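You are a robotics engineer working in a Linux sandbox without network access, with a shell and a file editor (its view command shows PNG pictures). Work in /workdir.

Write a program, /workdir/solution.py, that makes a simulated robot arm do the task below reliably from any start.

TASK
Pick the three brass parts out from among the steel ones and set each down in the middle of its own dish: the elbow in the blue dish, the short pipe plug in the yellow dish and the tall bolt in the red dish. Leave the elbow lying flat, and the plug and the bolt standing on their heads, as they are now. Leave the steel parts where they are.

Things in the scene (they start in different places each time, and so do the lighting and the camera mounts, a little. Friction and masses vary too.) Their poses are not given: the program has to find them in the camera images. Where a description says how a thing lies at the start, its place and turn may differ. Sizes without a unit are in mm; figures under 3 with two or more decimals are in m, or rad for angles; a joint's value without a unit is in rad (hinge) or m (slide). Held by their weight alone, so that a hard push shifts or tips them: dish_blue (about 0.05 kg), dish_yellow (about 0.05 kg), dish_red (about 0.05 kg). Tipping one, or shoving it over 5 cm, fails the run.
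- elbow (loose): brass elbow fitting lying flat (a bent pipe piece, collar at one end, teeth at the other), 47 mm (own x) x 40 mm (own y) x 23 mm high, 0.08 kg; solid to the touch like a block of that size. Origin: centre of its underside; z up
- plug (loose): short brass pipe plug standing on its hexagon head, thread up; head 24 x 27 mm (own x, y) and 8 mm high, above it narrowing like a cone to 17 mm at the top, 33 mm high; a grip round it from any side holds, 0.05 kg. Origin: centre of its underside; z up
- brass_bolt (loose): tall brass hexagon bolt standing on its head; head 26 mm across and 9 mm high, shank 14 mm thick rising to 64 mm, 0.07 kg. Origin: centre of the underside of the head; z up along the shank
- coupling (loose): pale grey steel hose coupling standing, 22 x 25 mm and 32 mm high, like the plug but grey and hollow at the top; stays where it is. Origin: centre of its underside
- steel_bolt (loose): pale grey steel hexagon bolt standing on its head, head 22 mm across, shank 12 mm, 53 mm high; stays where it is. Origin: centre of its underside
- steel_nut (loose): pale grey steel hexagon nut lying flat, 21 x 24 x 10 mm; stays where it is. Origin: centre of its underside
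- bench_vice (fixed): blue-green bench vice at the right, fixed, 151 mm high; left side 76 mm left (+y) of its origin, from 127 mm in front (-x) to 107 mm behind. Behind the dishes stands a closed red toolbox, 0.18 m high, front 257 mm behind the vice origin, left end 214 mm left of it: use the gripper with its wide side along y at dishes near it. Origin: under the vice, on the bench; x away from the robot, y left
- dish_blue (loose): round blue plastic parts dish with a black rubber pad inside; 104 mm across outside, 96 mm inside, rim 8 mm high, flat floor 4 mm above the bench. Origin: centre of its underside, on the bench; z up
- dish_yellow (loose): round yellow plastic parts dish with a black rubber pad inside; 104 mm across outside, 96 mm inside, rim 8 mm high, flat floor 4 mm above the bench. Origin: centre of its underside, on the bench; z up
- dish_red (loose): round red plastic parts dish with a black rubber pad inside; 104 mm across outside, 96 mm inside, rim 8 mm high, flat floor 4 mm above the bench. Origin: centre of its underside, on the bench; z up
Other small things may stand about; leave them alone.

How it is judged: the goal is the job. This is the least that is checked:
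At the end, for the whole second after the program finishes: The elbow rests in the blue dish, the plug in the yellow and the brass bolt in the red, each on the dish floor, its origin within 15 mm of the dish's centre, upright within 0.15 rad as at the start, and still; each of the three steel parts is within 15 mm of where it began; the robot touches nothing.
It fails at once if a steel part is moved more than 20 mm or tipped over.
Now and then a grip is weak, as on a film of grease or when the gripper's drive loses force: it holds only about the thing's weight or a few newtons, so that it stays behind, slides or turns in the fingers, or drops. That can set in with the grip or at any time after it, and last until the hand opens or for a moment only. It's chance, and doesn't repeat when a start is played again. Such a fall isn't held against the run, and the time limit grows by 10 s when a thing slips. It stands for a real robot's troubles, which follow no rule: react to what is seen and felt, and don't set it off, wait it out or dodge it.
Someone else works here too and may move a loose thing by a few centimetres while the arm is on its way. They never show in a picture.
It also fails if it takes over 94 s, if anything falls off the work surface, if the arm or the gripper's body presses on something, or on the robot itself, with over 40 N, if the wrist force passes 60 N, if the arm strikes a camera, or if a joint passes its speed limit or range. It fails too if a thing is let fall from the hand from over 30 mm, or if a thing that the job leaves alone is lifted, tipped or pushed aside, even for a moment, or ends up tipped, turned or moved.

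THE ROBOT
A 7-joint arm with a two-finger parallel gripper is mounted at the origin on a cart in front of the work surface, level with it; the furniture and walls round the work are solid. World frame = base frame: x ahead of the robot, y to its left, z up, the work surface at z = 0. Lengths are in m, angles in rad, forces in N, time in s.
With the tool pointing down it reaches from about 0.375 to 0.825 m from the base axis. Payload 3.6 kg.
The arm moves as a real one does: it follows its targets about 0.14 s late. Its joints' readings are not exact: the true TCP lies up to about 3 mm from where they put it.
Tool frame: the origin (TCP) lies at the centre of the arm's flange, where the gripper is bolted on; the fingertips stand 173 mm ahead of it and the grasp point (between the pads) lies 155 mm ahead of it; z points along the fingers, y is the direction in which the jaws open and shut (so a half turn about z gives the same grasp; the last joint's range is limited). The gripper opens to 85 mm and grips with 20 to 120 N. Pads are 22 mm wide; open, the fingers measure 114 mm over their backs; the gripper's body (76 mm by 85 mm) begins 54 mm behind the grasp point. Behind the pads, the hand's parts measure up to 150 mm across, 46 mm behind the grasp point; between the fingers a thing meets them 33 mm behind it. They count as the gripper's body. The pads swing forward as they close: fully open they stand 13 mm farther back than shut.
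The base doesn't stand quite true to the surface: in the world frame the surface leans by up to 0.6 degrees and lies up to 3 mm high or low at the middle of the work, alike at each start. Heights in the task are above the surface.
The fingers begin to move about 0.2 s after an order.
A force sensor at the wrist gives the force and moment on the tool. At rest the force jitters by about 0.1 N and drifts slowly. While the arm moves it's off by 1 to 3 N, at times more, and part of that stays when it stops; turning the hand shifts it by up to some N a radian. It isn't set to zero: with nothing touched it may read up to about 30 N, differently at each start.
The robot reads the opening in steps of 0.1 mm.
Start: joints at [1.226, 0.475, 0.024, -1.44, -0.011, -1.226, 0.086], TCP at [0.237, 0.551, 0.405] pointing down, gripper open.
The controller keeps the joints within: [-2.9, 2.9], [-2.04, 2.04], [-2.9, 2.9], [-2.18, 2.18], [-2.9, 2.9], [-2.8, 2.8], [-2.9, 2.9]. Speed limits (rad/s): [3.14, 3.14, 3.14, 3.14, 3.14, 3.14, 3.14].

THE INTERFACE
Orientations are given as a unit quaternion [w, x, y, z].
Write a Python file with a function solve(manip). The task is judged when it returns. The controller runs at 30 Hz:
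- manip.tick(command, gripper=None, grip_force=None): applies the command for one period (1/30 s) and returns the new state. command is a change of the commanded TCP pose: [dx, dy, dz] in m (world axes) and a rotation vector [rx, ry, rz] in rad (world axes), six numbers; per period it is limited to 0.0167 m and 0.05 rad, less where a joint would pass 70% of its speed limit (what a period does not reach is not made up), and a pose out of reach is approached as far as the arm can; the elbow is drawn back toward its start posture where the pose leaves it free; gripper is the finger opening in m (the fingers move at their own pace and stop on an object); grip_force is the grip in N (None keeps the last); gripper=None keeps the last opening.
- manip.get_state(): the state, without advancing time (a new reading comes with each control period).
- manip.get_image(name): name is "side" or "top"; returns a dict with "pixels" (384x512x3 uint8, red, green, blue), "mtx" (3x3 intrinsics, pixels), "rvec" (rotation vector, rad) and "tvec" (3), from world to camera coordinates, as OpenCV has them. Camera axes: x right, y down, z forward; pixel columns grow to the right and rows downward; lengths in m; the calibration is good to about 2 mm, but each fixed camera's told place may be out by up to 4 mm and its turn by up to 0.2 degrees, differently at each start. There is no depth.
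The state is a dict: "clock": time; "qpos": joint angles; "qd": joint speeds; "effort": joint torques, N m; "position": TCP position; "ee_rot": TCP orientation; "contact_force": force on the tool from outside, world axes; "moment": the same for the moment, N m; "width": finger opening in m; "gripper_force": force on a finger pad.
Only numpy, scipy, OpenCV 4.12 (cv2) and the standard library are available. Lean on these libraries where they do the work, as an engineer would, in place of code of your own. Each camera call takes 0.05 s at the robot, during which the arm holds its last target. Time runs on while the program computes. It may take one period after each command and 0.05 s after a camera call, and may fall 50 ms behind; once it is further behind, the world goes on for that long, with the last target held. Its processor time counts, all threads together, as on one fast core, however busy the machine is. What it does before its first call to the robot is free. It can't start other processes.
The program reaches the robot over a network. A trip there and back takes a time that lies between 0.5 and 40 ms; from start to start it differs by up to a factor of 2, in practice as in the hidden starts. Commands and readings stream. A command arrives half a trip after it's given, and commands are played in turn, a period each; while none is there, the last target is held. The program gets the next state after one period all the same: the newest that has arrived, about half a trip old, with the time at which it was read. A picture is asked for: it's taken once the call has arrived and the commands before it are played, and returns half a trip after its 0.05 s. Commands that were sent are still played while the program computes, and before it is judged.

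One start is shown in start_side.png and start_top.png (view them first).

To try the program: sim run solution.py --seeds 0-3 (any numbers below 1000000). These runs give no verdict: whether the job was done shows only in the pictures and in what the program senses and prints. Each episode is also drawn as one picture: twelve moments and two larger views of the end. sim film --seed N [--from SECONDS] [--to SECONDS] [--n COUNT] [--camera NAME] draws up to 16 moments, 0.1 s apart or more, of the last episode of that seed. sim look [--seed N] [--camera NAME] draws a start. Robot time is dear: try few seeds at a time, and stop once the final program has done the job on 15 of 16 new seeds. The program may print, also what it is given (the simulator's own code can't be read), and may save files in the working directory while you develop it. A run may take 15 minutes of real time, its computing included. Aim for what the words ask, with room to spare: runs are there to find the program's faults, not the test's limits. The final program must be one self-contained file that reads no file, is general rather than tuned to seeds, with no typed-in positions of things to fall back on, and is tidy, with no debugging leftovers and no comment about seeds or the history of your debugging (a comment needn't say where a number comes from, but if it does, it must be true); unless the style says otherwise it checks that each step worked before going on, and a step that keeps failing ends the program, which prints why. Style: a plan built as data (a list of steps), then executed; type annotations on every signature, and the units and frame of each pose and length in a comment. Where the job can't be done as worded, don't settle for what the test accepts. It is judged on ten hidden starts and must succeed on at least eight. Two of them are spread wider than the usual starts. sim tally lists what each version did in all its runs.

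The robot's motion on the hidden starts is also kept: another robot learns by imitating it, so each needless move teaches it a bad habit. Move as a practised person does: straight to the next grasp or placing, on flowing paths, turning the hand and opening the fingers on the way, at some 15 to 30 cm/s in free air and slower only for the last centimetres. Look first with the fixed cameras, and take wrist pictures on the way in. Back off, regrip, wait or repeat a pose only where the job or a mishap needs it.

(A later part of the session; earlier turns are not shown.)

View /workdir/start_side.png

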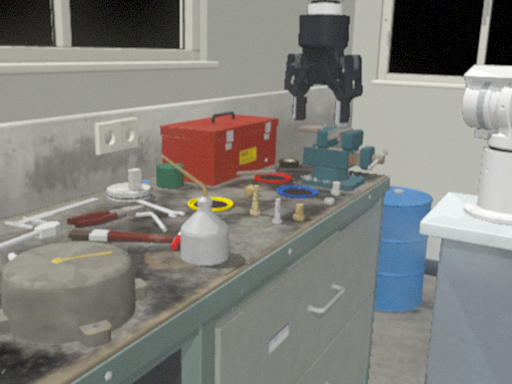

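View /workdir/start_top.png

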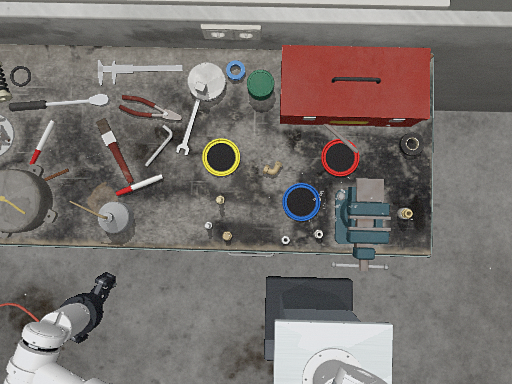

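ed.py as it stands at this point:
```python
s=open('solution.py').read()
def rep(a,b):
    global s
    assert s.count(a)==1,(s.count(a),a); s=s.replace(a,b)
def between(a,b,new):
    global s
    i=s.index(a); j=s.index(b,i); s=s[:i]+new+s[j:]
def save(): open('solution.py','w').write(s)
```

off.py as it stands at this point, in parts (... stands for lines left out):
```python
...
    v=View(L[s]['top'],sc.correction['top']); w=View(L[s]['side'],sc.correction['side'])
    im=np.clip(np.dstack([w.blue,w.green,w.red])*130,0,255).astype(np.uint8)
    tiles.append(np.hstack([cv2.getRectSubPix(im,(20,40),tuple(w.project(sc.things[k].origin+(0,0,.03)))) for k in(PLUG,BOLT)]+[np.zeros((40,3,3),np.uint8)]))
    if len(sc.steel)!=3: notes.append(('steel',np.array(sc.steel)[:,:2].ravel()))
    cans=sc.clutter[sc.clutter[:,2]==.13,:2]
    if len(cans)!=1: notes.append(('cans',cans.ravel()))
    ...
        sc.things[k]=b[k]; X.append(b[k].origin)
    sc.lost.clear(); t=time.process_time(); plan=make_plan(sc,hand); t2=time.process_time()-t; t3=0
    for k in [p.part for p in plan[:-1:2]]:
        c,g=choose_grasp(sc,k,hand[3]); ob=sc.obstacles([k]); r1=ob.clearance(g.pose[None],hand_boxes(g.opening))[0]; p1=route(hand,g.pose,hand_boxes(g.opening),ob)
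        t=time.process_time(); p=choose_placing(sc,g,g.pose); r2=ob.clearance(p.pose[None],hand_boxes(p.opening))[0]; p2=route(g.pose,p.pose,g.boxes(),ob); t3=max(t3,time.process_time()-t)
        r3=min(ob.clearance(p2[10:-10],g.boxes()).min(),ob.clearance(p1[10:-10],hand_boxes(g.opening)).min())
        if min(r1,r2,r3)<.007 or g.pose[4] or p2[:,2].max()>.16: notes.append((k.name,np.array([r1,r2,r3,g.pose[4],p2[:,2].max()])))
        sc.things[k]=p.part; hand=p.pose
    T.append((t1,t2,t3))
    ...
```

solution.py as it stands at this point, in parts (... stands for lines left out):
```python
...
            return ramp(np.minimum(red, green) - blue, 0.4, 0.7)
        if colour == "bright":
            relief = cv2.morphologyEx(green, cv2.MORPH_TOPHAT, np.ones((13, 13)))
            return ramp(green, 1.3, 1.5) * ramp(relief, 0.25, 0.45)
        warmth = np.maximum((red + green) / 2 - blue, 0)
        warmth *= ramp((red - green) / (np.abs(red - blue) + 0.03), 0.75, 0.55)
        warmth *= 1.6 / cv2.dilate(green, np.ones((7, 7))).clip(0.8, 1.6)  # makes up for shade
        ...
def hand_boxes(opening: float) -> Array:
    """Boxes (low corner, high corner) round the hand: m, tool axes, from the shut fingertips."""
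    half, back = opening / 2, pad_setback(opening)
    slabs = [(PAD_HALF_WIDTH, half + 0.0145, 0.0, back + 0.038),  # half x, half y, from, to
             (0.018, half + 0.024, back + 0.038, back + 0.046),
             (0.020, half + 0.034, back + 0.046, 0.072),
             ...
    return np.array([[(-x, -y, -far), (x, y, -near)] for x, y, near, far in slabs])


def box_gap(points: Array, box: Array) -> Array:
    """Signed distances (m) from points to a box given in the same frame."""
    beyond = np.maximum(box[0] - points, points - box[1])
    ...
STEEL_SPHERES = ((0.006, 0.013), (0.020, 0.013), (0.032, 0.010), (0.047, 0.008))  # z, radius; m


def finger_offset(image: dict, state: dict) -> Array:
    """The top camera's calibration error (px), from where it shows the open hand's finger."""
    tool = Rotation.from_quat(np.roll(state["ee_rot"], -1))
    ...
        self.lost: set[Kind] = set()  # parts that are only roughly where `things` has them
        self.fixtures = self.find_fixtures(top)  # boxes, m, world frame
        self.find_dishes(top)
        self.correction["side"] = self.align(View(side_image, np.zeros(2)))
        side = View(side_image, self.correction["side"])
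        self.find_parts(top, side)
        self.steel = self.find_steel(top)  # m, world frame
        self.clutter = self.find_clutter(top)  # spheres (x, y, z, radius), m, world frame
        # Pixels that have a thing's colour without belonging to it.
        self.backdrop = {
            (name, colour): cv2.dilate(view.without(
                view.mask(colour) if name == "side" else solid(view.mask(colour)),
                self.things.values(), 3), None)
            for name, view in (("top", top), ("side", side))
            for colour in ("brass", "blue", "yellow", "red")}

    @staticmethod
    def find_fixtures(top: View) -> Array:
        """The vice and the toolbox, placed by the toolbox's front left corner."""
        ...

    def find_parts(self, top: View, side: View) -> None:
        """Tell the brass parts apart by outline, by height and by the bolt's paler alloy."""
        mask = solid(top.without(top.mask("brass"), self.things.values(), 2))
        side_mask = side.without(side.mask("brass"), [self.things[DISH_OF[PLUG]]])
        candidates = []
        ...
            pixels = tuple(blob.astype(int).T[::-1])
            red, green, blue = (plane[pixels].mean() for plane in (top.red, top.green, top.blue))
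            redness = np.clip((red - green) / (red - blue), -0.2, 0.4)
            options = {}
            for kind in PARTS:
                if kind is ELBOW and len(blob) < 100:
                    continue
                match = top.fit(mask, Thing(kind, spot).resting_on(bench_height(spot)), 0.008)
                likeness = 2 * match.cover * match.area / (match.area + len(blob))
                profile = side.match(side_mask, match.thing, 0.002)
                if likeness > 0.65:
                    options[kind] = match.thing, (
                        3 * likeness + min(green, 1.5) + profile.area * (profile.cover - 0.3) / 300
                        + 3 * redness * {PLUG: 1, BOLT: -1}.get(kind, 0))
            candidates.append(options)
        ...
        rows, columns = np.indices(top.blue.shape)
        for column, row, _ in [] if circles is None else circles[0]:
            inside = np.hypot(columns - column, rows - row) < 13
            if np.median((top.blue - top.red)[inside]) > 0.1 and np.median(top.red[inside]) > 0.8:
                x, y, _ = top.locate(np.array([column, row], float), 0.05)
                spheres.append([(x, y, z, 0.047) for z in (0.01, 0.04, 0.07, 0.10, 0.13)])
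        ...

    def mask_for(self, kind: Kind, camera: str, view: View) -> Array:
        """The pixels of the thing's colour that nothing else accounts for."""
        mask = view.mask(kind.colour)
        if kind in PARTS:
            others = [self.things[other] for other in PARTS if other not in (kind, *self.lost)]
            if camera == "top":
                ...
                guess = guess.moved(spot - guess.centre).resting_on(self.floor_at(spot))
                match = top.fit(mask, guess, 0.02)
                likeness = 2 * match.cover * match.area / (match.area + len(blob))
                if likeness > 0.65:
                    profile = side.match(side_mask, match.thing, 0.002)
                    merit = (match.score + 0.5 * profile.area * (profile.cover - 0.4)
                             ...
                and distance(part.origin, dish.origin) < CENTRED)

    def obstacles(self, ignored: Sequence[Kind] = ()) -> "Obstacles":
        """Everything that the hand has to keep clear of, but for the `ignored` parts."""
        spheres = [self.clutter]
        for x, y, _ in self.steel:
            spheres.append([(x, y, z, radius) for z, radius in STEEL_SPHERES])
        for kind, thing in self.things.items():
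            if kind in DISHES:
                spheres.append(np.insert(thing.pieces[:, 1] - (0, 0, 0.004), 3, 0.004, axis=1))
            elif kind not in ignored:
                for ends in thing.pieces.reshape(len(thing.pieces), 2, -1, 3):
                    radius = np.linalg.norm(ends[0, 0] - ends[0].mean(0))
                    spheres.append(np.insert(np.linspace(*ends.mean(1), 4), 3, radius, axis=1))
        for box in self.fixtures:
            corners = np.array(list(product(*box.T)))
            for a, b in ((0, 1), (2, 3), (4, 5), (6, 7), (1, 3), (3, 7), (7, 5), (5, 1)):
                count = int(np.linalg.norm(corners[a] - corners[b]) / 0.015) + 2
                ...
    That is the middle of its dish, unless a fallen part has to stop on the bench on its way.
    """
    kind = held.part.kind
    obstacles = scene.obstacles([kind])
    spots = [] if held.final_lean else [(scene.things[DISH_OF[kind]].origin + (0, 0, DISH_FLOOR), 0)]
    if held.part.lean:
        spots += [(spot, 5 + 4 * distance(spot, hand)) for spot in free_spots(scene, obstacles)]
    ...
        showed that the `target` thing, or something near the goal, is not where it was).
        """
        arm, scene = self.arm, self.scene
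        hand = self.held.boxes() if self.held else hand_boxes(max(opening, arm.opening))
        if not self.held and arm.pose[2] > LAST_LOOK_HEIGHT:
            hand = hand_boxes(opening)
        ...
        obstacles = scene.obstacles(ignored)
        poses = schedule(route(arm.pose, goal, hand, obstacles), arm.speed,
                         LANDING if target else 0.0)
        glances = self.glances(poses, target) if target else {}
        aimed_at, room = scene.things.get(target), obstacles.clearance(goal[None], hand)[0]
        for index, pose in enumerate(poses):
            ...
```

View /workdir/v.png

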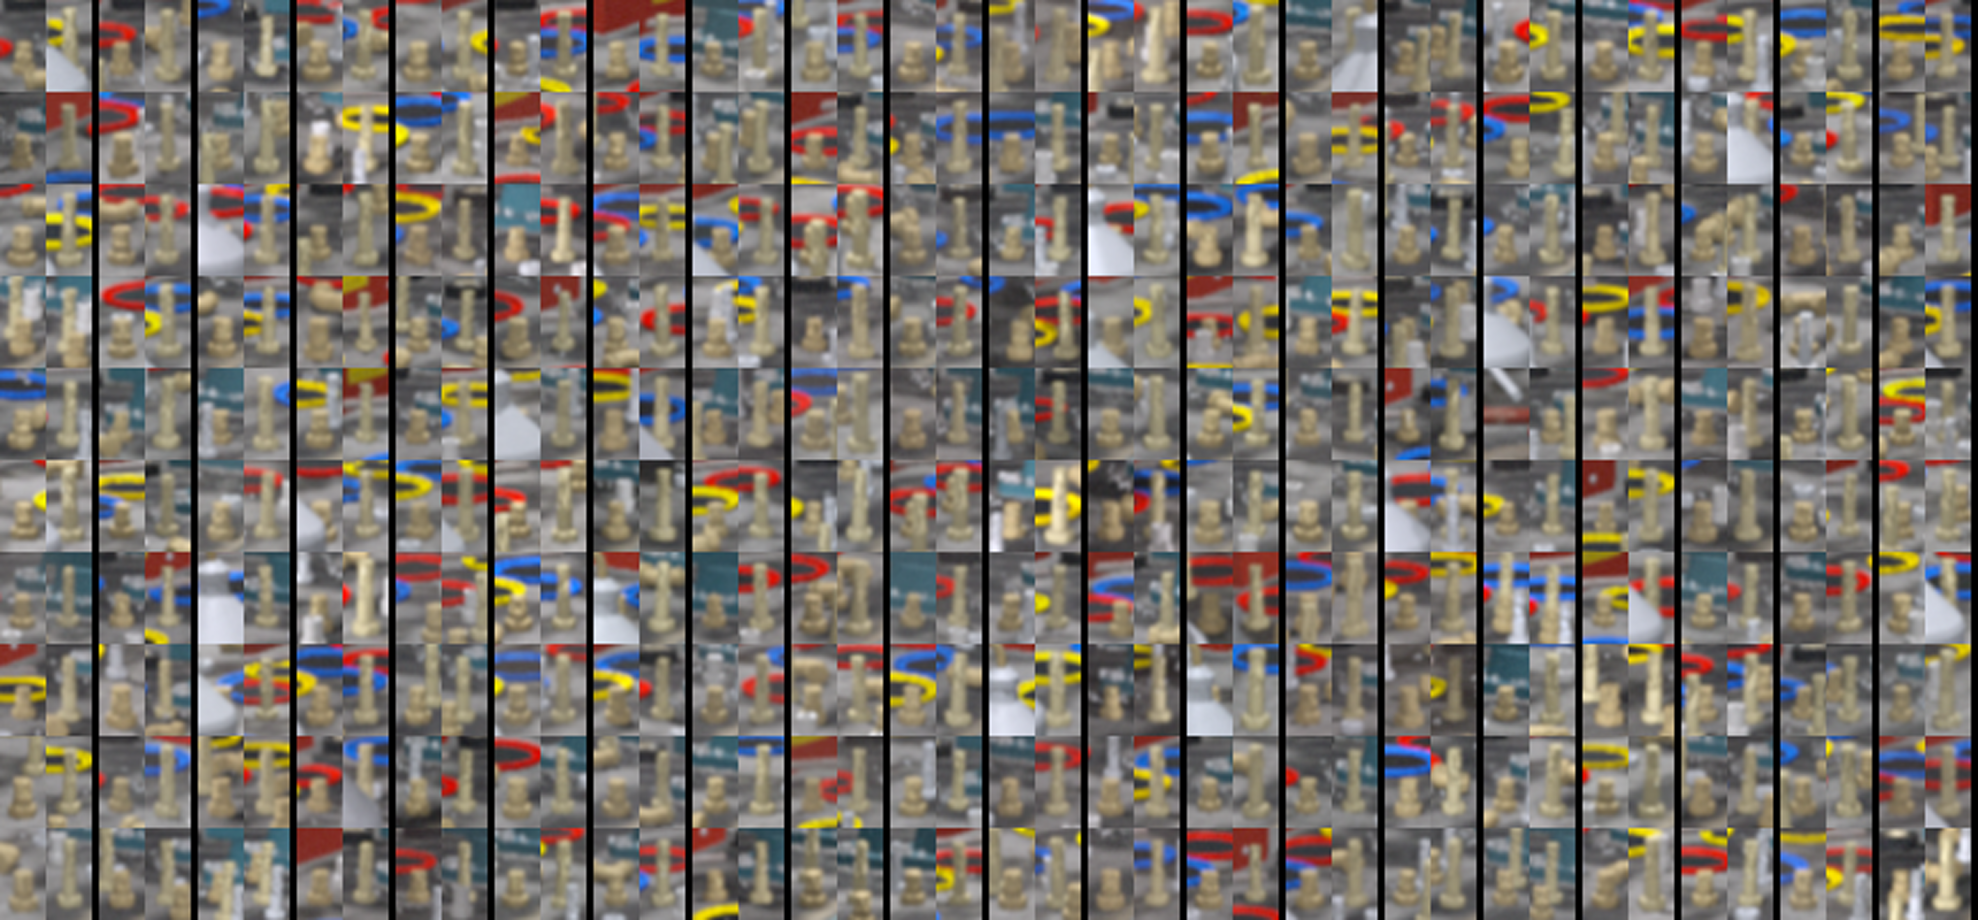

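```bash
cd /workdir; cat > t3.py <<'E'
from solution import *
import pickle,glob,sys
np.set_printoptions(precision=2,suppress=True,linewidth=200)
L=pickle.load(open('data/looks.pkl','rb'));rows=[]
st=pickle.load(open(sorted(glob.glob('data/g_*'))[0],'rb'))['state']
for s in map(int,sys.argv[1:]):
    sc=Scene(L[s]['top'],L[s]['side'],st);v=View(L[s]['top'],sc.correction['top'])
    f=lambda a:cv2.resize(np.clip(a,0,255).astype(np.uint8)[-130:,:310],(930,390),interpolation=cv2.INTER_NEAREST)
    print(s,[sc.things[k].origin for k in PARTS])
    rows.append(np.hstack([f(x) for x in (np.dstack([v.blue,v.green,v.red])*110,np.dstack([v.mask('bright'),v.mask('brass'),solid(v.mask('brass'))])*255)]))
cv2.imwrite('v.png',np.vstack(rows))
A=[[],[]]
for s in L:
    v=View(L[s]['top'],np.zeros(2)); rr,cc=np.indices(v.blue.shape)
    cs=cv2.HoughCircles((v.blue*120).clip(0,255).astype(np.uint8),cv2.HOUGH_GRADIENT,1,25,param1=80,param2=17,minRadius=14,maxRadius=20)[0]
    tex=np.abs(cv2.Laplacian(v.green,-1))
    for c,r,_ in cs:
        p=v.locate(np.array([c,r],float),.05); i=np.hypot(cc-c,rr-r)<13
        if np.median(v.red[i])>.8 and p[1]>0: A[distance(p,[.42,.595])<.015].append((np.median((v.blue-v.red)[i]),np.median(v.red[i]),np.median((tex/v.green)[i])*10))
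for a in A: print(len(a),np.percentile(a,[0,2,10,50,90,98,100],axis=0).T)
E
python3 t3.py 95 114 64 187
```

View /workdir/v.png

```text
95 [array([ 0.45,  0.24, -0.  ]), array([0.49, 0.63, 0.  ]), array([ 0.45,  0.13, -0.  ])]
114 [array([ 0.46,  0.26, -0.  ]), array([0.49, 0.44, 0.  ]), array([ 0.44,  0.33, -0.  ])]
64 [array([ 0.43,  0.24, -0.  ]), array([ 0.44,  0.15, -0.  ]), array([ 0.5 ,  0.08, -0.  ])]
187 [array([0.6, 0.2, 0. ]), array([ 0.54,  0.1 , -0.  ]), array([ 0.43,  0.08, -0.  ])]
48 [[-0.15 -0.05 -0.03 -0.01  0.03  0.11  0.11]
 [ 0.8   0.81  0.82  1.03  1.26  1.46  1.49]
 [ 0.32  0.34  0.49  0.62  0.97  1.11  1.18]]
196 [[0.06 0.07 0.08 0.1  0.11 0.13 0.14]
 [1.13 1.28 1.36 1.44 1.55 1.62 1.79]
 [0.16 0.18 0.2  0.24 0.32 0.43 0.51]]
```

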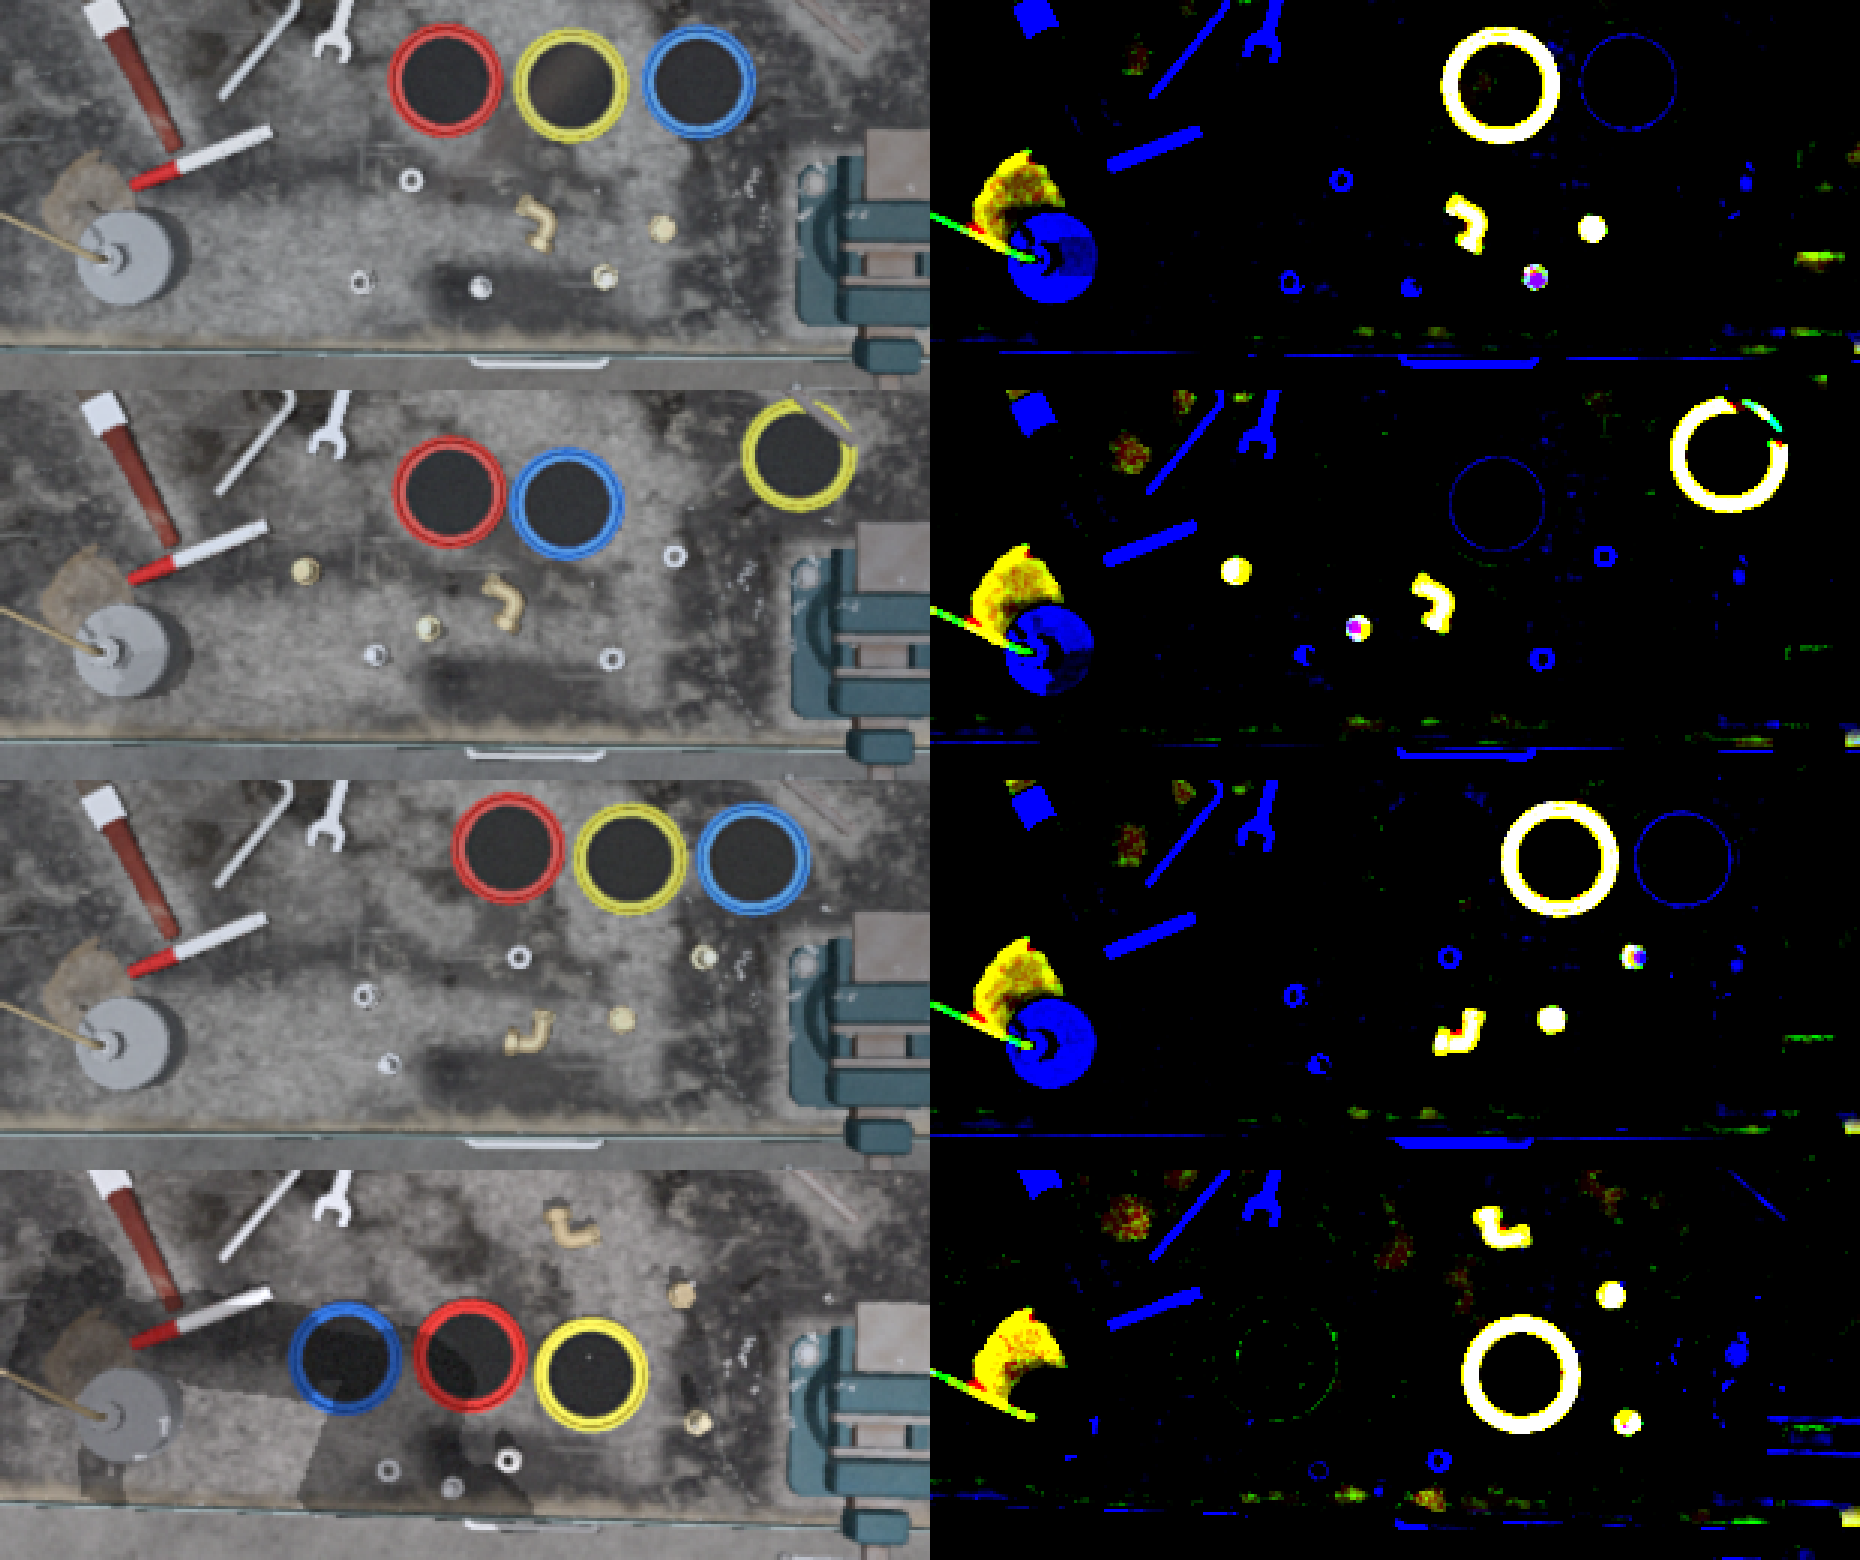

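```bash
cd /workdir; python3 - <<'E'
from ed import *
rep('''            return ramp(green, 1.3, 1.5) * ramp(relief, 0.25, 0.45)
''','''            lit = ramp(green, 1.3, 1.5) * ramp(relief, 0.25, 0.45)
            shaded = ramp(green, 0.75, 0.9) * ramp(relief / (green + 0.01), 0.48, 0.58)
            return np.maximum(lit, shaded)
        if colour == "brass from above":  # with its white glare, without the yellow dish
            off_ring = cv2.dilate(self.mask("yellow"), None) < 0.5
            brass = cv2.morphologyEx(self.mask("brass") * off_ring, cv2.MORPH_OPEN, np.ones((1, 1)))
            near = cv2.dilate(cv2.medianBlur(brass, 3), np.ones((7, 7)))
            return solid(cv2.medianBlur(np.maximum(brass, near * ramp(green, 1.6, 1.8) * off_ring), 3))
''')
rep('cv2.morphologyEx(self.mask("brass") * off_ring, cv2.MORPH_OPEN, np.ones((1, 1)))','self.mask("brass") * off_ring')
between("        self.backdrop = {","    @staticmethod",'''        self.backdrop = {
            (camera, kind): cv2.dilate(view.without(view.mask(colour_of(kind, camera)),
                                                    self.things.values(), 3), None)
            for camera, view in (("top", top), ("side", side)) for kind in self.things}

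''')
rep('''def finger_offset''','''def colour_of(kind: Kind, camera: str) -> str:
    """The name of the mask in which a camera shows the thing."""
    return "brass from above" if kind in PARTS and camera == "top" else kind.colour


def finger_offset''')
between("        mask = view.mask(kind.colour)\n","    def track",'''        mask = view.mask(colour_of(kind, camera)) * (1 - self.backdrop[camera, kind])
        if kind in DISHES:
            return mask
        alike = [*PARTS, DISH_OF[PLUG]] if camera == "side" else PARTS
        return view.without(mask, [self.things[other] for other in alike
                                   if other is not kind and other not in self.lost])

''')
rep('mask = solid(top.without(top.mask("brass"), self.things.values(), 2))','mask = top.without(top.mask("brass from above"), self.things.values())')
rep('''            options = {}
''','''            contrast = top.mask("bright")[pixels].mean()
            options = {}
''')
rep("3 * likeness + min(green, 1.5) +","3 * likeness + 3 * min(contrast, 0.4)\n                        +")
rep('''                if likeness > 0.65:
                    options''','''                if likeness > 0.5:
                    options''')
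rep("np.median((top.blue - top.red)[inside]) > 0.1 and np.median(top.red[inside]) > 0.8","np.median((top.blue - top.red)[inside]) > 0.05 and np.median(top.red[inside]) > 1.1")
rep('''        self.correction["side"] = self.align(View(side_image, np.zeros(2)))
''','''        self.correction["side"] = np.zeros(2)
        for _ in range(2):
            self.correction["side"] += self.align(View(side_image, self.correction["side"]))
''')
rep('''def box_gap''','''def forked(hand: Array, opening: float) -> Array:
    """The hand's boxes (m, tool axes) with the space between the pads, `opening` (m), left free."""
    left, right = hand[:3].copy(), hand[:3].copy()
    left[:, 1, 1], right[:, 0, 1] = -opening / 2, opening / 2
    return np.vstack([left, right, hand[3:]])


def box_gap''')
rep("half + 0.0145, 0.0, back + 0.038)","half + 0.0145, back / 2, back + 0.038)")
between("            if kind in DISHES:\n                spheres","        for box in self.fixtures:\n            corners",'''            if kind in ignored:
                continue
            if kind in DISHES:
                spheres.append(np.insert(thing.pieces[:, 1:].mean(1), 3, 0.003, axis=1))
                continue
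            for ends in thing.pieces.reshape(len(thing.pieces), 2, -1, 3):
                radius = np.linalg.norm(ends[0, 0] - ends[0].mean(0))
                spheres.append(np.insert(np.linspace(*ends.mean(1), 11)[1::2], 3, radius, axis=1))
''')
rep("thing.pieces[:, 1:].mean(1)","thing.pieces[:, 1:4].mean(1)")
rep("but for the `ignored` parts","but for the `ignored` things")
rep('''    obstacles = scene.obstacles([kind])
    spots''','''    obstacles = scene.obstacles([kind] if held.part.lean else [kind, DISH_OF[kind]])
    spots''')
between("        hand = self.held.boxes() if","        glances = self",'''        hand = self.held.boxes() if self.held else forked(hand_boxes(opening), opening)
        ignored = [self.held.part.kind, target] if self.held else [target]
        obstacles = scene.obstacles(ignored)
        poses = schedule(route(arm.pose, goal, hand, obstacles), arm.speed,
                         LANDING if target else 0.0)
''')
save()
E
python3 - <<'E'
s=open('/workdir/off.py').read()
s=s.replace("p1=route(hand,g.pose,hand_boxes(g.opening),ob)","fk=forked(hand_boxes(g.opening),g.opening); p1=route(hand,g.pose,fk,ob); r0=ob.clearance(p1[10:],fk).min(); ob=sc.obstacles([k,DISH_OF[k]])").replace("ob.clearance(p1[10:-10],hand_boxes(g.opening)).min()","r0").replace("p2[:,2].max()>.16","p2[:,2].max()>.16 or (p1[:,2].max()>.15 and hand[2]<.1)")
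s=s.replace("if len(sc.steel)!=3: notes.append(('steel',np.array(sc.steel)[:,:2].ravel()))","S=np.array([p for p in sc.steel if p[1]<.56 and p[0]<.69])\n    if len(S)!=3: notes.append(('steel',S[:,:2].ravel()))")
open('/workdir/off.py','w').write(s)
E
OMP_NUM_THREADS=1 python3 off.py | cut -c1-220
```

```text
0 ('plug', array([0.025, 0.025, 0.005, 0.   , 0.099]))
1 ('steel', array([0.678, 0.11 , 0.609, 0.485, 0.586, 0.502, 0.443, 0.164, 0.429, 0.386, 0.386, 0.156]))
2 ('brass bolt', array([0.025, 0.025, 0.003, 0.   , 0.116]))
3 ('steel', array([0.652, 0.457, 0.623, 0.47 , 0.613, 0.035, 0.577, 0.506, 0.497, 0.359, 0.388, 0.232]))
4 ('steel', array([0.587, 0.5  , 0.464, 0.283, 0.448, 0.133, 0.409, 0.21 ])) ('brass bolt', array([0.025, 0.021, 0.004, 0.   , 0.116]))
5 ('steel', array([0.68 , 0.11 , 0.65 , 0.459, 0.595, 0.498, 0.46 , 0.238, 0.439, 0.182, 0.435, 0.296])) ('plug', array([0.018, 0.024, 0.006, 0.   , 0.099]))
6 ('steel', array([0.646, 0.458, 0.43 , 0.238, 0.385, 0.286, 0.374, 0.383])) ('brass bolt', array([0.021, 0.025, 0.001, 0.   , 0.116]))
7 ('steel', array([0.679, 0.144, 0.54 , 0.123, 0.459, 0.225, 0.443, 0.162, 0.377, 0.404]))
8 ('steel', array([0.648, 0.458, 0.46 , 0.258, 0.45 , 0.137, 0.417, 0.313])) ('brass bolt', array([0.025, 0.019, 0.004, 0.   , 0.116]))
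9 ('steel', array([0.647, 0.457, 0.428, 0.417, 0.406, 0.345, 0.4  , 0.127]))
12 ('steel', array([0.677, 0.142, 0.677, 0.111, 0.646, 0.458, 0.453, 0.35 , 0.45 , 0.078, 0.42 , 0.283]))
13 ('steel', array([0.646, 0.454, 0.464, 0.122, 0.431, 0.165, 0.391, 0.344]))
14 ('steel', array([0.679, 0.109, 0.585, 0.505, 0.517, 0.336, 0.486, 0.327, 0.468, 0.171, 0.365, 0.302])) ('plug', array([0.025, 0.025, 0.007, 0.   , 0.098]))
16 ('steel', array([0.674, 0.109, 0.434, 0.281, 0.371, 0.368, 0.358, 0.15 ]))
17 ('steel', array([0.603, 0.49 , 0.579, 0.509, 0.485, 0.226, 0.453, 0.354, 0.37 , 0.362])) ('brass bolt', array([0.02 , 0.013, 0.003, 0.   , 0.116]))
18 ('steel', array([0.608, 0.483, 0.587, 0.5  , 0.463, 0.196, 0.446, 0.14 , 0.437, 0.319]))
20 ('brass bolt', array([0.025, 0.025, 0.001, 0.   , 0.116]))
21 ('brass bolt', array([0.025, 0.025, 0.003, 0.   , 0.116]))
22 ('steel', array([0.679, 0.108, 0.609, 0.113, 0.583, 0.504, 0.542, 0.115, 0.484, 0.125, 0.443, 0.302, 0.359, 0.146])) ('elbow', array([0.025, 0.025, 0.004, 0.   , 0.099]))
23 ('steel', array([0.677, 0.111, 0.64 , 0.159, 0.476, 0.358, 0.424, 0.383, 0.402, 0.217])) ('brass bolt', array([0.025, 0.023, 0.004, 0.   , 0.116]))
24 ('steel', array([0.677, 0.138, 0.68 , 0.114, 0.669, 0.471, 0.628, 0.106, 0.606, 0.125, 0.485, 0.103, 0.442, 0.321, 0.376, 0.222])) ('elbow', array([0.025, 0.025, 0.005, 0.   , 0.099]))
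25 ('steel', array([0.612, 0.309, 0.604, 0.492, 0.422, 0.459, 0.37 , 0.179])) ('brass bolt', array([0.025, 0.025, 0.003, 0.   , 0.116]))
26 ('steel', array([0.649, 0.457, 0.594, 0.498, 0.529, 0.371, 0.433, 0.141, 0.395, 0.35 ])) ('brass bolt', array([0.025, 0.016, 0.004, 0.   , 0.116]))
27 ('steel', array([0.652, 0.459, 0.594, 0.498, 0.482, 0.106, 0.438, 0.361, 0.399, 0.408]))
28 ('steel', array([0.675, 0.15 , 0.675, 0.11 , 0.611, 0.481, 0.59 , 0.498, 0.509, 0.152, 0.489, 0.242, 0.402, 0.394])) ('brass bolt', array([0.025, 0.02 , 0.003, 0.   , 0.116]))
29 ('brass bolt', array([0.025, 0.023, 0.006, 0.   , 0.116]))
30 ('brass bolt', array([0.018, 0.025, 0.004, 0.   , 0.116]))
31 ('steel', array([0.646, 0.46 , 0.593, 0.496, 0.492, 0.14 , 0.385, 0.26 , 0.377, 0.442]))
32 ('steel', array([0.604, 0.486, 0.446, 0.087, 0.378, 0.25 , 0.369, 0.335])) ('plug', array([0.006, 0.019, 0.006, 0.   , 0.098]))
33 ('steel', array([0.679, 0.103, 0.621, 0.273, 0.605, 0.484, 0.586, 0.499, 0.423, 0.308, 0.373, 0.114]))
34 ('brass bolt', array([0.025, 0.014, 0.003, 0.   , 0.141]))
35 ('side alarm', 'blue dish', array([-12.209,  -0.332])) ('side alarm', 'yellow dish', array([-12.209,  -0.332])) ('side alarm', 'red dish', array([-12.209,  -0.332]))
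36 ('steel', array([0.647, 0.456, 0.472, 0.222, 0.401, 0.268, 0.36 , 0.386])) ('side alarm', 'elbow', array([-2.545,  2.587]))
38 ('steel', array([0.647, 0.452, 0.627, 0.463, 0.6  , 0.485, 0.586, 0.495, 0.486, 0.345, 0.462, 0.162, 0.431, 0.1  ])) ('elbow', array([0.018, 0.012, 0.012, 0.   , 0.179]))
39 ('steel', array([0.679, 0.103, 0.652, 0.457, 0.632, 0.467, 0.596, 0.495, 0.402, 0.21 , 0.382, 0.145, 0.365, 0.251]))
40 ('steel', array([0.65 , 0.455, 0.442, 0.297, 0.449, 0.079, 0.391, 0.14 ]))
41 ('steel', array([0.644, 0.457, 0.596, 0.492, 0.582, 0.503, 0.472, 0.3  , 0.428, 0.089, 0.381, 0.19 ]))
43 ('steel', array([0.593, 0.497, 0.579, 0.508, 0.467, 0.3  , 0.393, 0.174, 0.373, 0.237]))
44 ('steel', array([0.606, 0.485, 0.396, 0.152, 0.389, 0.284, 0.373, 0.358])) ('plug', array([0.025, 0.025, 0.005, 0.   , 0.099]))
45 ('elbow', array([0.006, 0.025, 0.006, 0.   , 0.1  ])) ('brass bolt', array([0.025, 0.023, 0.003, 0.   , 0.116]))
46 ('steel', array([0.677, 0.142, 0.599, 0.493, 0.451, 0.246, 0.428, 0.398, 0.396, 0.258])) ('brass bolt', array([0.025, 0.025, 0.002, 0.   , 0.116]))
47 ('steel', array([0.676, 0.139, 0.676, 0.113, 0.63 , 0.103, 0.511, 0.209, 0.486, 0.305, 0.442, 0.178])) ('plug', array([0.016, 0.02 , 0.006, 0.   , 0.099]))
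48 ('steel', array([0.598, 0.49 , 0.581, 0.505, 0.476, 0.103, 0.447, 0.257, 0.421, 0.196]))
49 ('steel', array([0.643, 0.455, 0.464, 0.259, 0.361, 0.394, 0.365, 0.149])) ('brass bolt', array([0.022, 0.025, 0.002, 0.   , 0.116]))
50 ('brass bolt', array([0.019, 0.025, 0.001, 0.   , 0.116]))
51 ('steel', array([0.677, 0.14 , 0.676, 0.114, 0.605, 0.486, 0.498, 0.167, 0.475, 0.22 , 0.443, 0.155])) ('elbow', array([0.013, 0.011, 0.013, 0.18 , 0.101]))
52 ('steel', array([0.673, 0.148, 0.593, 0.267, 0.461, 0.351, 0.414, 0.425, 0.372, 0.52 ]))
53 ('steel', array([0.681, 0.133, 0.683, 0.106, 0.495, 0.04 , 0.446, 0.282, 0.387, 0.283, 0.37 , 0.111]))
54 ('brass bolt', array([0.023, 0.025, 0.003, 0.   , 0.116]))
55 ('steel', array([0.675, 0.144, 0.676, 0.107, 0.422, 0.088, 0.423, 0.316, 0.376, 0.149]))
56 ('steel', array([0.5  , 0.044, 0.436, 0.266, 0.366, 0.367, 0.366, 0.25 ])) ('plug', array([-0.   ,  0.022, -0.005,  0.18 ,  0.103]))
57 ('steel', array([0.598, 0.484, 0.5  , 0.341, 0.403, 0.111, 0.362, 0.327]))
58 ('steel', array([0.671, 0.034, 0.526, 0.14 , 0.427, 0.35 , 0.379, 0.239]))
59 ('steel', array([0.679, 0.111, 0.422, 0.094, 0.365, 0.181, 0.362, 0.338])) ('brass bolt', array([0.022, 0.025, 0.   , 0.   , 0.116]))
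60 ('steel', array([0.626, 0.47 , 0.575, 0.51 , 0.44 , 0.343, 0.404, 0.081, 0.378, 0.328])) ('side alarm', 'plug', array([-1.506,  2.817]))
61 ('steel', array([0.674, 0.109, 0.595, 0.492, 0.507, 0.113, 0.479, 0.076, 0.47 , 0.281, 0.366, 0.367]))
62 ('steel', array([0.677, 0.11 , 0.509, 0.355, 0.438, 0.352, 0.369, 0.152]))
63 ('steel', array([0.641, 0.457, 0.526, 0.258, 0.516, 0.367, 0.368, 0.284]))
64 ('steel', array([0.652, 0.458, 0.592, 0.498, 0.498, 0.246, 0.465, 0.386, 0.402, 0.364])) ('brass bolt', array([0.018, 0.025, 0.001, 0.   , 0.116]))
65 ('steel', array([0.598, 0.343, 0.591, 0.5  , 0.578, 0.511, 0.387, 0.357, 0.365, 0.15 ]))
66 ('steel', array([0.649, 0.454, 0.626, 0.47 , 0.585, 0.5  , 0.437, 0.134, 0.428, 0.348, 0.393, 0.423]))
68 ('steel', array([0.647, 0.455, 0.626, 0.469, 0.589, 0.498, 0.572, 0.511, 0.465, 0.249, 0.434, 0.165, 0.405, 0.222]))
69 ('steel', array([0.648, 0.455, 0.472, 0.259, 0.399, 0.358, 0.367, 0.207]))
70 ('steel', array([0.652, 0.456, 0.629, 0.466, 0.576, 0.508, 0.487, 0.225, 0.483, 0.053, 0.428, 0.348, 0.38 , 0.395])) ('side alarm', 'elbow', array([-5.901,  1.179])) ('side alarm', 'plug', array([-5.901,  1.179])) ('s
72 ('steel', array([0.645, 0.457, 0.525, 0.191, 0.39 , 0.161, 0.363, 0.228]))
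73 ('steel', array([0.618, 0.113, 0.55 , 0.117, 0.503, 0.286, 0.463, 0.088, 0.454, 0.146])) ('brass bolt', array([0.025, 0.025, 0.004, 0.   , 0.116]))
74 ('steel', array([0.677, 0.099, 0.581, 0.503, 0.435, 0.407, 0.423, 0.325, 0.416, 0.208]))
75 ('steel', array([0.581, 0.509, 0.45 , 0.085, 0.43 , 0.292, 0.405, 0.383]))
76 ('steel', array([0.679, 0.107, 0.486, 0.052, 0.41 , 0.179, 0.396, 0.374, 0.389, 0.318])) ('brass bolt', array([0.02 , 0.023, 0.001, 0.   , 0.116]))
77 ('steel', array([0.6  , 0.487, 0.586, 0.498, 0.477, 0.098, 0.469, 0.169, 0.368, 0.123]))
78 ('steel', array([0.678, 0.11 , 0.604, 0.489, 0.449, 0.328, 0.374, 0.411, 0.369, 0.194]))
79 ('steel', array([0.588, 0.498, 0.506, 0.225, 0.445, 0.305, 0.387, 0.346]))
81 ('steel', array([0.605, 0.487, 0.503, 0.175, 0.458, 0.311, 0.442, 0.365]))
82 ('steel', array([0.677, 0.141, 0.677, 0.112, 0.612, 0.082, 0.606, 0.487, 0.582, 0.506, 0.414, 0.368, 0.392, 0.186])) ('brass bolt', array([0.02 , 0.025, 0.006, 0.   , 0.116]))
83 ('steel', array([0.646, 0.457, 0.59 , 0.5  , 0.576, 0.511, 0.431, 0.31 , 0.398, 0.206, 0.374, 0.145])) ('plug', array([0.022, 0.025, 0.007, 0.   , 0.099]))
84 ('steel', array([0.677, 0.143, 0.649, 0.457, 0.569, 0.515, 0.469, 0.349, 0.446, 0.244, 0.387, 0.25 ])) ('brass bolt', array([0.023, 0.025, 0.002, 0.   , 0.116]))
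85 ('steel', array([0.585, 0.5  , 0.579, 0.065, 0.414, 0.102, 0.363, 0.158])) ('brass bolt', array([0.016, 0.025, 0.002, 0.   , 0.116]))
86 ('brass bolt', array([0.025, 0.025, 0.003, 0.   , 0.116]))
87 ('steel', array([0.676, 0.109, 0.472, 0.119, 0.375, 0.386, 0.364, 0.152]))
88 ('steel', array([0.675, 0.12 , 0.417, 0.056, 0.388, 0.293, 0.363, 0.155]))
89 ('steel', array([0.603, 0.49 , 0.51 , 0.12 , 0.507, 0.183, 0.424, 0.335])) ('brass bolt', array([0.025, 0.025, 0.006, 0.   , 0.116]))
90 ('steel', array([0.482, 0.354, 0.42 , 0.374])) ('brass bolt', array([0.025, 0.02 , 0.003, 0.   , 0.116]))
91 ('steel', array([0.678, 0.105, 0.572, 0.514, 0.45 , 0.327, 0.437, 0.407, 0.434, 0.244]))
92 ('steel', array([0.648, 0.458, 0.629, 0.47 , 0.591, 0.5  , 0.491, 0.126, 0.385, 0.37 , 0.382, 0.308])) ('brass bolt', array([0.02 , 0.025, 0.006, 0.   , 0.116]))
94 ('steel', array([0.676, 0.139, 0.678, 0.111, 0.61 , 0.482, 0.43 , 0.245, 0.388, 0.209, 0.38 , 0.422]))
95 ('track', ['brass bolt'])
96 ('steel', array([0.676, 0.149, 0.599, 0.492, 0.485, 0.266, 0.395, 0.475, 0.368, 0.203]))
98 ('steel', array([0.654, 0.459, 0.423, 0.158, 0.412, 0.462, 0.395, 0.226]))
99 ('steel', array([0.629, 0.467, 0.504, 0.092, 0.425, 0.168, 0.415, 0.239])) ('plug', array([0.025, 0.023, 0.006, 0.   , 0.099]))
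101 ('steel', array([0.592, 0.5  , 0.491, 0.346, 0.42 , 0.258, 0.382, 0.334])) ('brass bolt', array([0.025, 0.025, 0.006, 0.   , 0.116]))
102 ('steel', array([0.654, 0.459, 0.578, 0.513, 0.492, 0.129, 0.414, 0.398, 0.402, 0.154]))
103 ('steel', array([0.587, 0.504, 0.487, 0.202, 0.421, 0.137, 0.392, 0.316])) ('elbow', array([0.02 , 0.02 , 0.018, 0.   , 0.1  ]))
104 ('steel', array([0.568, 0.516, 0.475, 0.167, 0.45 , 0.351, 0.408, 0.31 ]))
105 ('steel', array([0.679, 0.112, 0.5  , 0.351, 0.469, 0.141, 0.435, 0.088]))
107 ('plug', array([0.02 , 0.021, 0.007, 0.   , 0.098]))
109 ('steel', array([0.605, 0.484, 0.536, 0.363, 0.535, 0.117, 0.471, 0.237, 0.454, 0.15 ]))
110 ('steel', array([0.678, 0.114, 0.478, 0.171, 0.454, 0.217, 0.373, 0.29 ]))
111 ('steel', array([0.682, 0.087, 0.592, 0.499, 0.453, 0.363, 0.423, 0.123, 0.401, 0.374]))
112 ('steel', array([0.49 , 0.046, 0.44 , 0.286, 0.378, 0.294, 0.372, 0.18 ])) ('brass bolt', array([0.025, 0.025, 0.002, 0.   , 0.116]))
113 ('steel', array([0.636, 0.146, 0.481, 0.351, 0.412, 0.301, 0.396, 0.172]))
114 ('steel', array([0.647, 0.457, 0.615, 0.477, 0.577, 0.508, 0.507, 0.107, 0.417, 0.379, 0.415, 0.164]))
115 ('steel', array([0.679, 0.112, 0.676, 0.142, 0.606, 0.111, 0.588, 0.502, 0.553, 0.114, 0.499, 0.406, 0.434, 0.422, 0.4  , 0.213]))
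117 ('steel', array([0.678, 0.095, 0.488, 0.217, 0.461, 0.126, 0.428, 0.248]))
118 ('steel', array([0.682, 0.143, 0.61 , 0.488, 0.577, 0.514, 0.453, 0.204, 0.452, 0.137, 0.385, 0.285])) ('side alarm', 'elbow', array([0.7  , 2.432]))
120 ('steel', array([0.677, 0.112, 0.587, 0.502, 0.574, 0.513, 0.462, 0.228, 0.439, 0.288, 0.373, 0.286]))
122 ('steel', array([0.641, 0.457, 0.584, 0.501, 0.567, 0.515, 0.477, 0.226, 0.414, 0.256, 0.366, 0.159]))
123 ('steel', array([0.51 , 0.091, 0.484, 0.052, 0.38 , 0.332, 0.381, 0.157]))
124 ('steel', array([ 0.678,  0.107,  0.627, -0.04 ,  0.539,  0.367,  0.51 ,  0.235,  0.498,  0.088])) ('side alarm', 'elbow', array([-9.536, -0.993])) ('side alarm', 'plug', array([-9.536, -0.993])) ('side alarm', 'bras
125 ('brass bolt', array([0.025, 0.025, 0.007, 0.   , 0.116]))
127 ('steel', array([0.594, 0.495, 0.498, 0.149, 0.463, 0.2  , 0.426, 0.375]))
128 ('steel', array([0.594, 0.357, 0.584, 0.503, 0.43 , 0.107, 0.387, 0.465])) ('plug', array([0.025, 0.02 , 0.006, 0.   , 0.098]))
129 ('steel', array([0.675, 0.143, 0.499, 0.203, 0.423, 0.251, 0.427, 0.189])) ('side alarm', 'elbow', array([-1.254,  2.463])) ('brass bolt', array([0.025, 0.022, 0.003, 0.   , 0.116]))
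130 ('steel', array([0.676, 0.116, 0.437, 0.303, 0.386, 0.24 , 0.37 , 0.149]))
131 ('steel', array([0.678, 0.148, 0.638, 0.145, 0.527, 0.138, 0.469, 0.335, 0.43 , 0.374])) ('side alarm', 'elbow', array([-4.673, -0.563])) ('side alarm', 'plug', array([-4.673, -0.563])) ('side alarm', 'brass bolt', a
132 ('steel', array([0.676, 0.151, 0.567, 0.519, 0.546, 0.409, 0.553, 0.162, 0.555, 0.033, 0.391, 0.21 ]))
133 ('steel', array([0.625, 0.469, 0.463, 0.169, 0.403, 0.241, 0.386, 0.14 ]))
134 ('steel', array([0.603, 0.487, 0.589, 0.498, 0.502, 0.424, 0.439, 0.121, 0.378, 0.199])) ('brass bolt', array([0.025, 0.015, 0.004, 0.   , 0.116]))
135 ('brass bolt', array([0.019, 0.025, 0.005, 0.   , 0.116]))
137 ('steel', array([0.675, 0.112, 0.63 , 0.102, 0.498, 0.196, 0.452, 0.34 , 0.385, 0.315])) ('brass bolt', array([0.022, 0.019, 0.003, 0.   , 0.116]))
139 ('steel', array([0.646, 0.457, 0.476, 0.139, 0.449, 0.233, 0.388, 0.363])) ('plug', array([0.021, 0.019, 0.006, 0.   , 0.099]))
140 ('steel', array([0.504, 0.226, 0.495, 0.047, 0.379, 0.346, 0.374, 0.153])) ('plug', array([0.024, 0.021, 0.006, 0.   , 0.098]))
141 ('steel', array([0.68 , 0.114, 0.677, 0.143, 0.465, 0.328, 0.44 , 0.251, 0.381, 0.271]))
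142 ('steel', array([0.653, 0.457, 0.585, 0.321, 0.579, 0.509, 0.396, 0.259, 0.394, 0.15 ]))
143 ('steel', array([0.648, 0.456, 0.502, 0.125, 0.489, 0.177, 0.426, 0.148])) ('brass bolt', array([0.022, 0.025, 0.006, 0.   , 0.116]))
145 ('steel', array([0.674, 0.143, 0.517, 0.26 , 0.49 , 0.105, 0.416, 0.145])) ('brass bolt', array([0.019, 0.02 , 0.006, 0.   , 0.116]))
146 ('steel', array([0.669, 0.013, 0.644, 0.458, 0.51 , 0.149, 0.427, 0.178, 0.401, 0.368])) ('brass bolt', array([0.025, 0.022, 0.003, 0.   , 0.116]))
147 ('steel', array([0.678, 0.102, 0.437, 0.1  , 0.429, 0.21 , 0.39 , 0.141]))
148 ('steel', array([0.672, 0.111, 0.643, 0.455, 0.617, 0.471, 0.48 , 0.323, 0.383, 0.142, 0.373, 0.398]))
150 ('steel', array([0.673, 0.105, 0.587, 0.494, 0.46 , 0.133, 0.436, 0.212, 0.365, 0.214]))
151 ('steel', array([0.577, 0.371, 0.494, 0.041, 0.495, 0.115, 0.365, 0.376])) ('brass bolt', array([0.025, 0.025, 0.005, 0.   , 0.116]))
152 ('steel', array([0.679, 0.143, 0.679, 0.115, 0.616, 0.335, 0.606, 0.489, 0.468, 0.102, 0.409, 0.136])) ('plug', array([0.018, 0.02 , 0.007, 0.   , 0.099]))
153 ('steel', array([0.645, 0.456, 0.577, 0.506, 0.525, 0.253, 0.415, 0.195, 0.384, 0.335]))
154 ('steel', array([0.568, 0.515, 0.476, 0.271, 0.39 , 0.233, 0.369, 0.151]))
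155 ('steel', array([0.675, 0.141, 0.676, 0.11 , 0.486, 0.219, 0.414, 0.161, 0.363, 0.316]))
156 ('brass bolt', array([0.025, 0.021, 0.004, 0.   , 0.116]))
157 ('steel', array([0.677, 0.141, 0.677, 0.115, 0.671, 0.021, 0.42 , 0.353, 0.423, 0.105, 0.394, 0.212])) ('plug', array([0.015, 0.019, 0.005, 0.   , 0.098]))
159 ('steel', array([0.641, 0.453, 0.623, 0.465, 0.588, 0.493, 0.436, 0.365, 0.435, 0.275, 0.41 , 0.108]))
160 ('brass bolt', array([0.025, 0.025, 0.004, 0.   , 0.116]))
161 ('steel', array([0.677, 0.139, 0.676, 0.114, 0.625, 0.108, 0.469, 0.247, 0.406, 0.149, 0.399, 0.383])) ('plug', array([0.024, 0.019, 0.007, 0.   , 0.099]))
163 ('steel', array([0.669, 0.008, 0.52 , 0.378, 0.443, 0.133, 0.41 , 0.251]))
164 ('steel', array([0.677, 0.142, 0.677, 0.116, 0.464, 0.363, 0.42 , 0.156, 0.39 , 0.316])) ('brass bolt', array([0.021, 0.025, 0.003, 0.   , 0.116]))
166 ('steel', array([0.68 , 0.113, 0.601, 0.494, 0.568, 0.204, 0.471, 0.203, 0.446, 0.271, 0.368, 0.409])) ('brass bolt', array([0.017, 0.025, 0.001, 0.   , 0.116]))
167 ('steel', array([0.608, 0.488, 0.476, 0.26 , 0.457, 0.14 , 0.449, 0.196]))
168 ('steel', array([0.623, 0.106, 0.595, 0.492, 0.587, 0.356, 0.385, 0.359, 0.38 , 0.194]))
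172 ('steel', array([0.674, 0.141, 0.677, 0.112, 0.644, 0.457, 0.405, 0.408, 0.386, 0.242, 0.364, 0.165]))
175 ('steel', array([0.678, 0.095, 0.679, 0.122, 0.456, 0.415, 0.419, 0.088, 0.399, 0.179]))
176 ('steel', array([0.679, 0.148, 0.681, 0.113, 0.463, 0.181, 0.461, 0.345, 0.366, 0.405]))
177 ('brass bolt', array([0.023, 0.025, 0.002, 0.   , 0.116]))
180 ('steel', array([0.677, 0.142, 0.678, 0.111, 0.605, 0.486, 0.454, 0.193, 0.456, 0.102, 0.398, 0.142]))
181 ('steel', array([0.676, 0.112, 0.573, 0.511, 0.446, 0.248, 0.435, 0.404, 0.442, 0.122]))
182 ('steel', array([0.653, 0.459, 0.387, 0.414, 0.383, 0.354, 0.375, 0.204]))
184 ('steel', array([0.675, 0.089, 0.65 , 0.455, 0.592, 0.496, 0.579, 0.506, 0.412, 0.145, 0.398, 0.418, 0.4  , 0.26 ])) ('plug', array([0.025, 0.024, 0.007, 0.   , 0.098]))
185 ('steel', array([0.641, 0.455, 0.521, 0.296, 0.46 , 0.1  , 0.362, 0.381]))
186 ('steel', array([0.646, 0.454, 0.421, 0.31 , 0.376, 0.27 , 0.372, 0.347]))
187 ('steel', array([0.425, 0.273, 0.389, 0.255, 0.375, 0.362, 0.365, 0.304]))
188 ('steel', array([0.587, 0.498, 0.494, 0.172, 0.446, 0.353, 0.382, 0.367]))
189 ('steel', array([0.582, 0.503, 0.446, 0.104, 0.416, 0.249, 0.376, 0.071]))
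190 ('steel', array([0.677, 0.11 , 0.63 , 0.467, 0.525, 0.278, 0.462, 0.279, 0.409, 0.184]))
191 ('steel', array([0.672, 0.139, 0.464, 0.145, 0.424, 0.383, 0.371, 0.197]))
192 ('steel', array([0.585, 0.502, 0.438, 0.372, 0.383, 0.185, 0.362, 0.332]))
193 ('steel', array([0.626, 0.147, 0.427, 0.161, 0.38 , 0.299, 0.364, 0.41 ])) ('plug', array([0.025, 0.022, 0.006, 0.   , 0.099]))
194 ('steel', array([0.675, 0.143, 0.676, 0.108, 0.638, 0.145, 0.497, 0.23 , 0.45 , 0.167, 0.399, 0.355]))
195 ('steel', array([0.677, 0.112, 0.675, 0.142, 0.639, 0.149, 0.603, 0.49 , 0.59 , 0.501, 0.576, 0.511, 0.51 , 0.364, 0.501, 0.097, 0.402, 0.344]))
196 ('steel', array([0.651, 0.455, 0.476, 0.347, 0.479, 0.14 , 0.463, 0.262])) ('plug', array([0.018, 0.025, 0.015, 0.   , 0.098]))
198 ('steel', array([0.677, 0.143, 0.677, 0.115, 0.451, 0.132, 0.442, 0.285, 0.418, 0.234])) ('plug', array([0.025, 0.02 , 0.007, 0.   , 0.099]))
199 ('steel', array([0.595, 0.493, 0.579, 0.506, 0.493, 0.219, 0.438, 0.154, 0.388, 0.393]))
[0.01  0.018 0.007] [0.012 0.045 0.029] [ 0.36   0.015 -0.001] [0.607 0.488 0.001]
```

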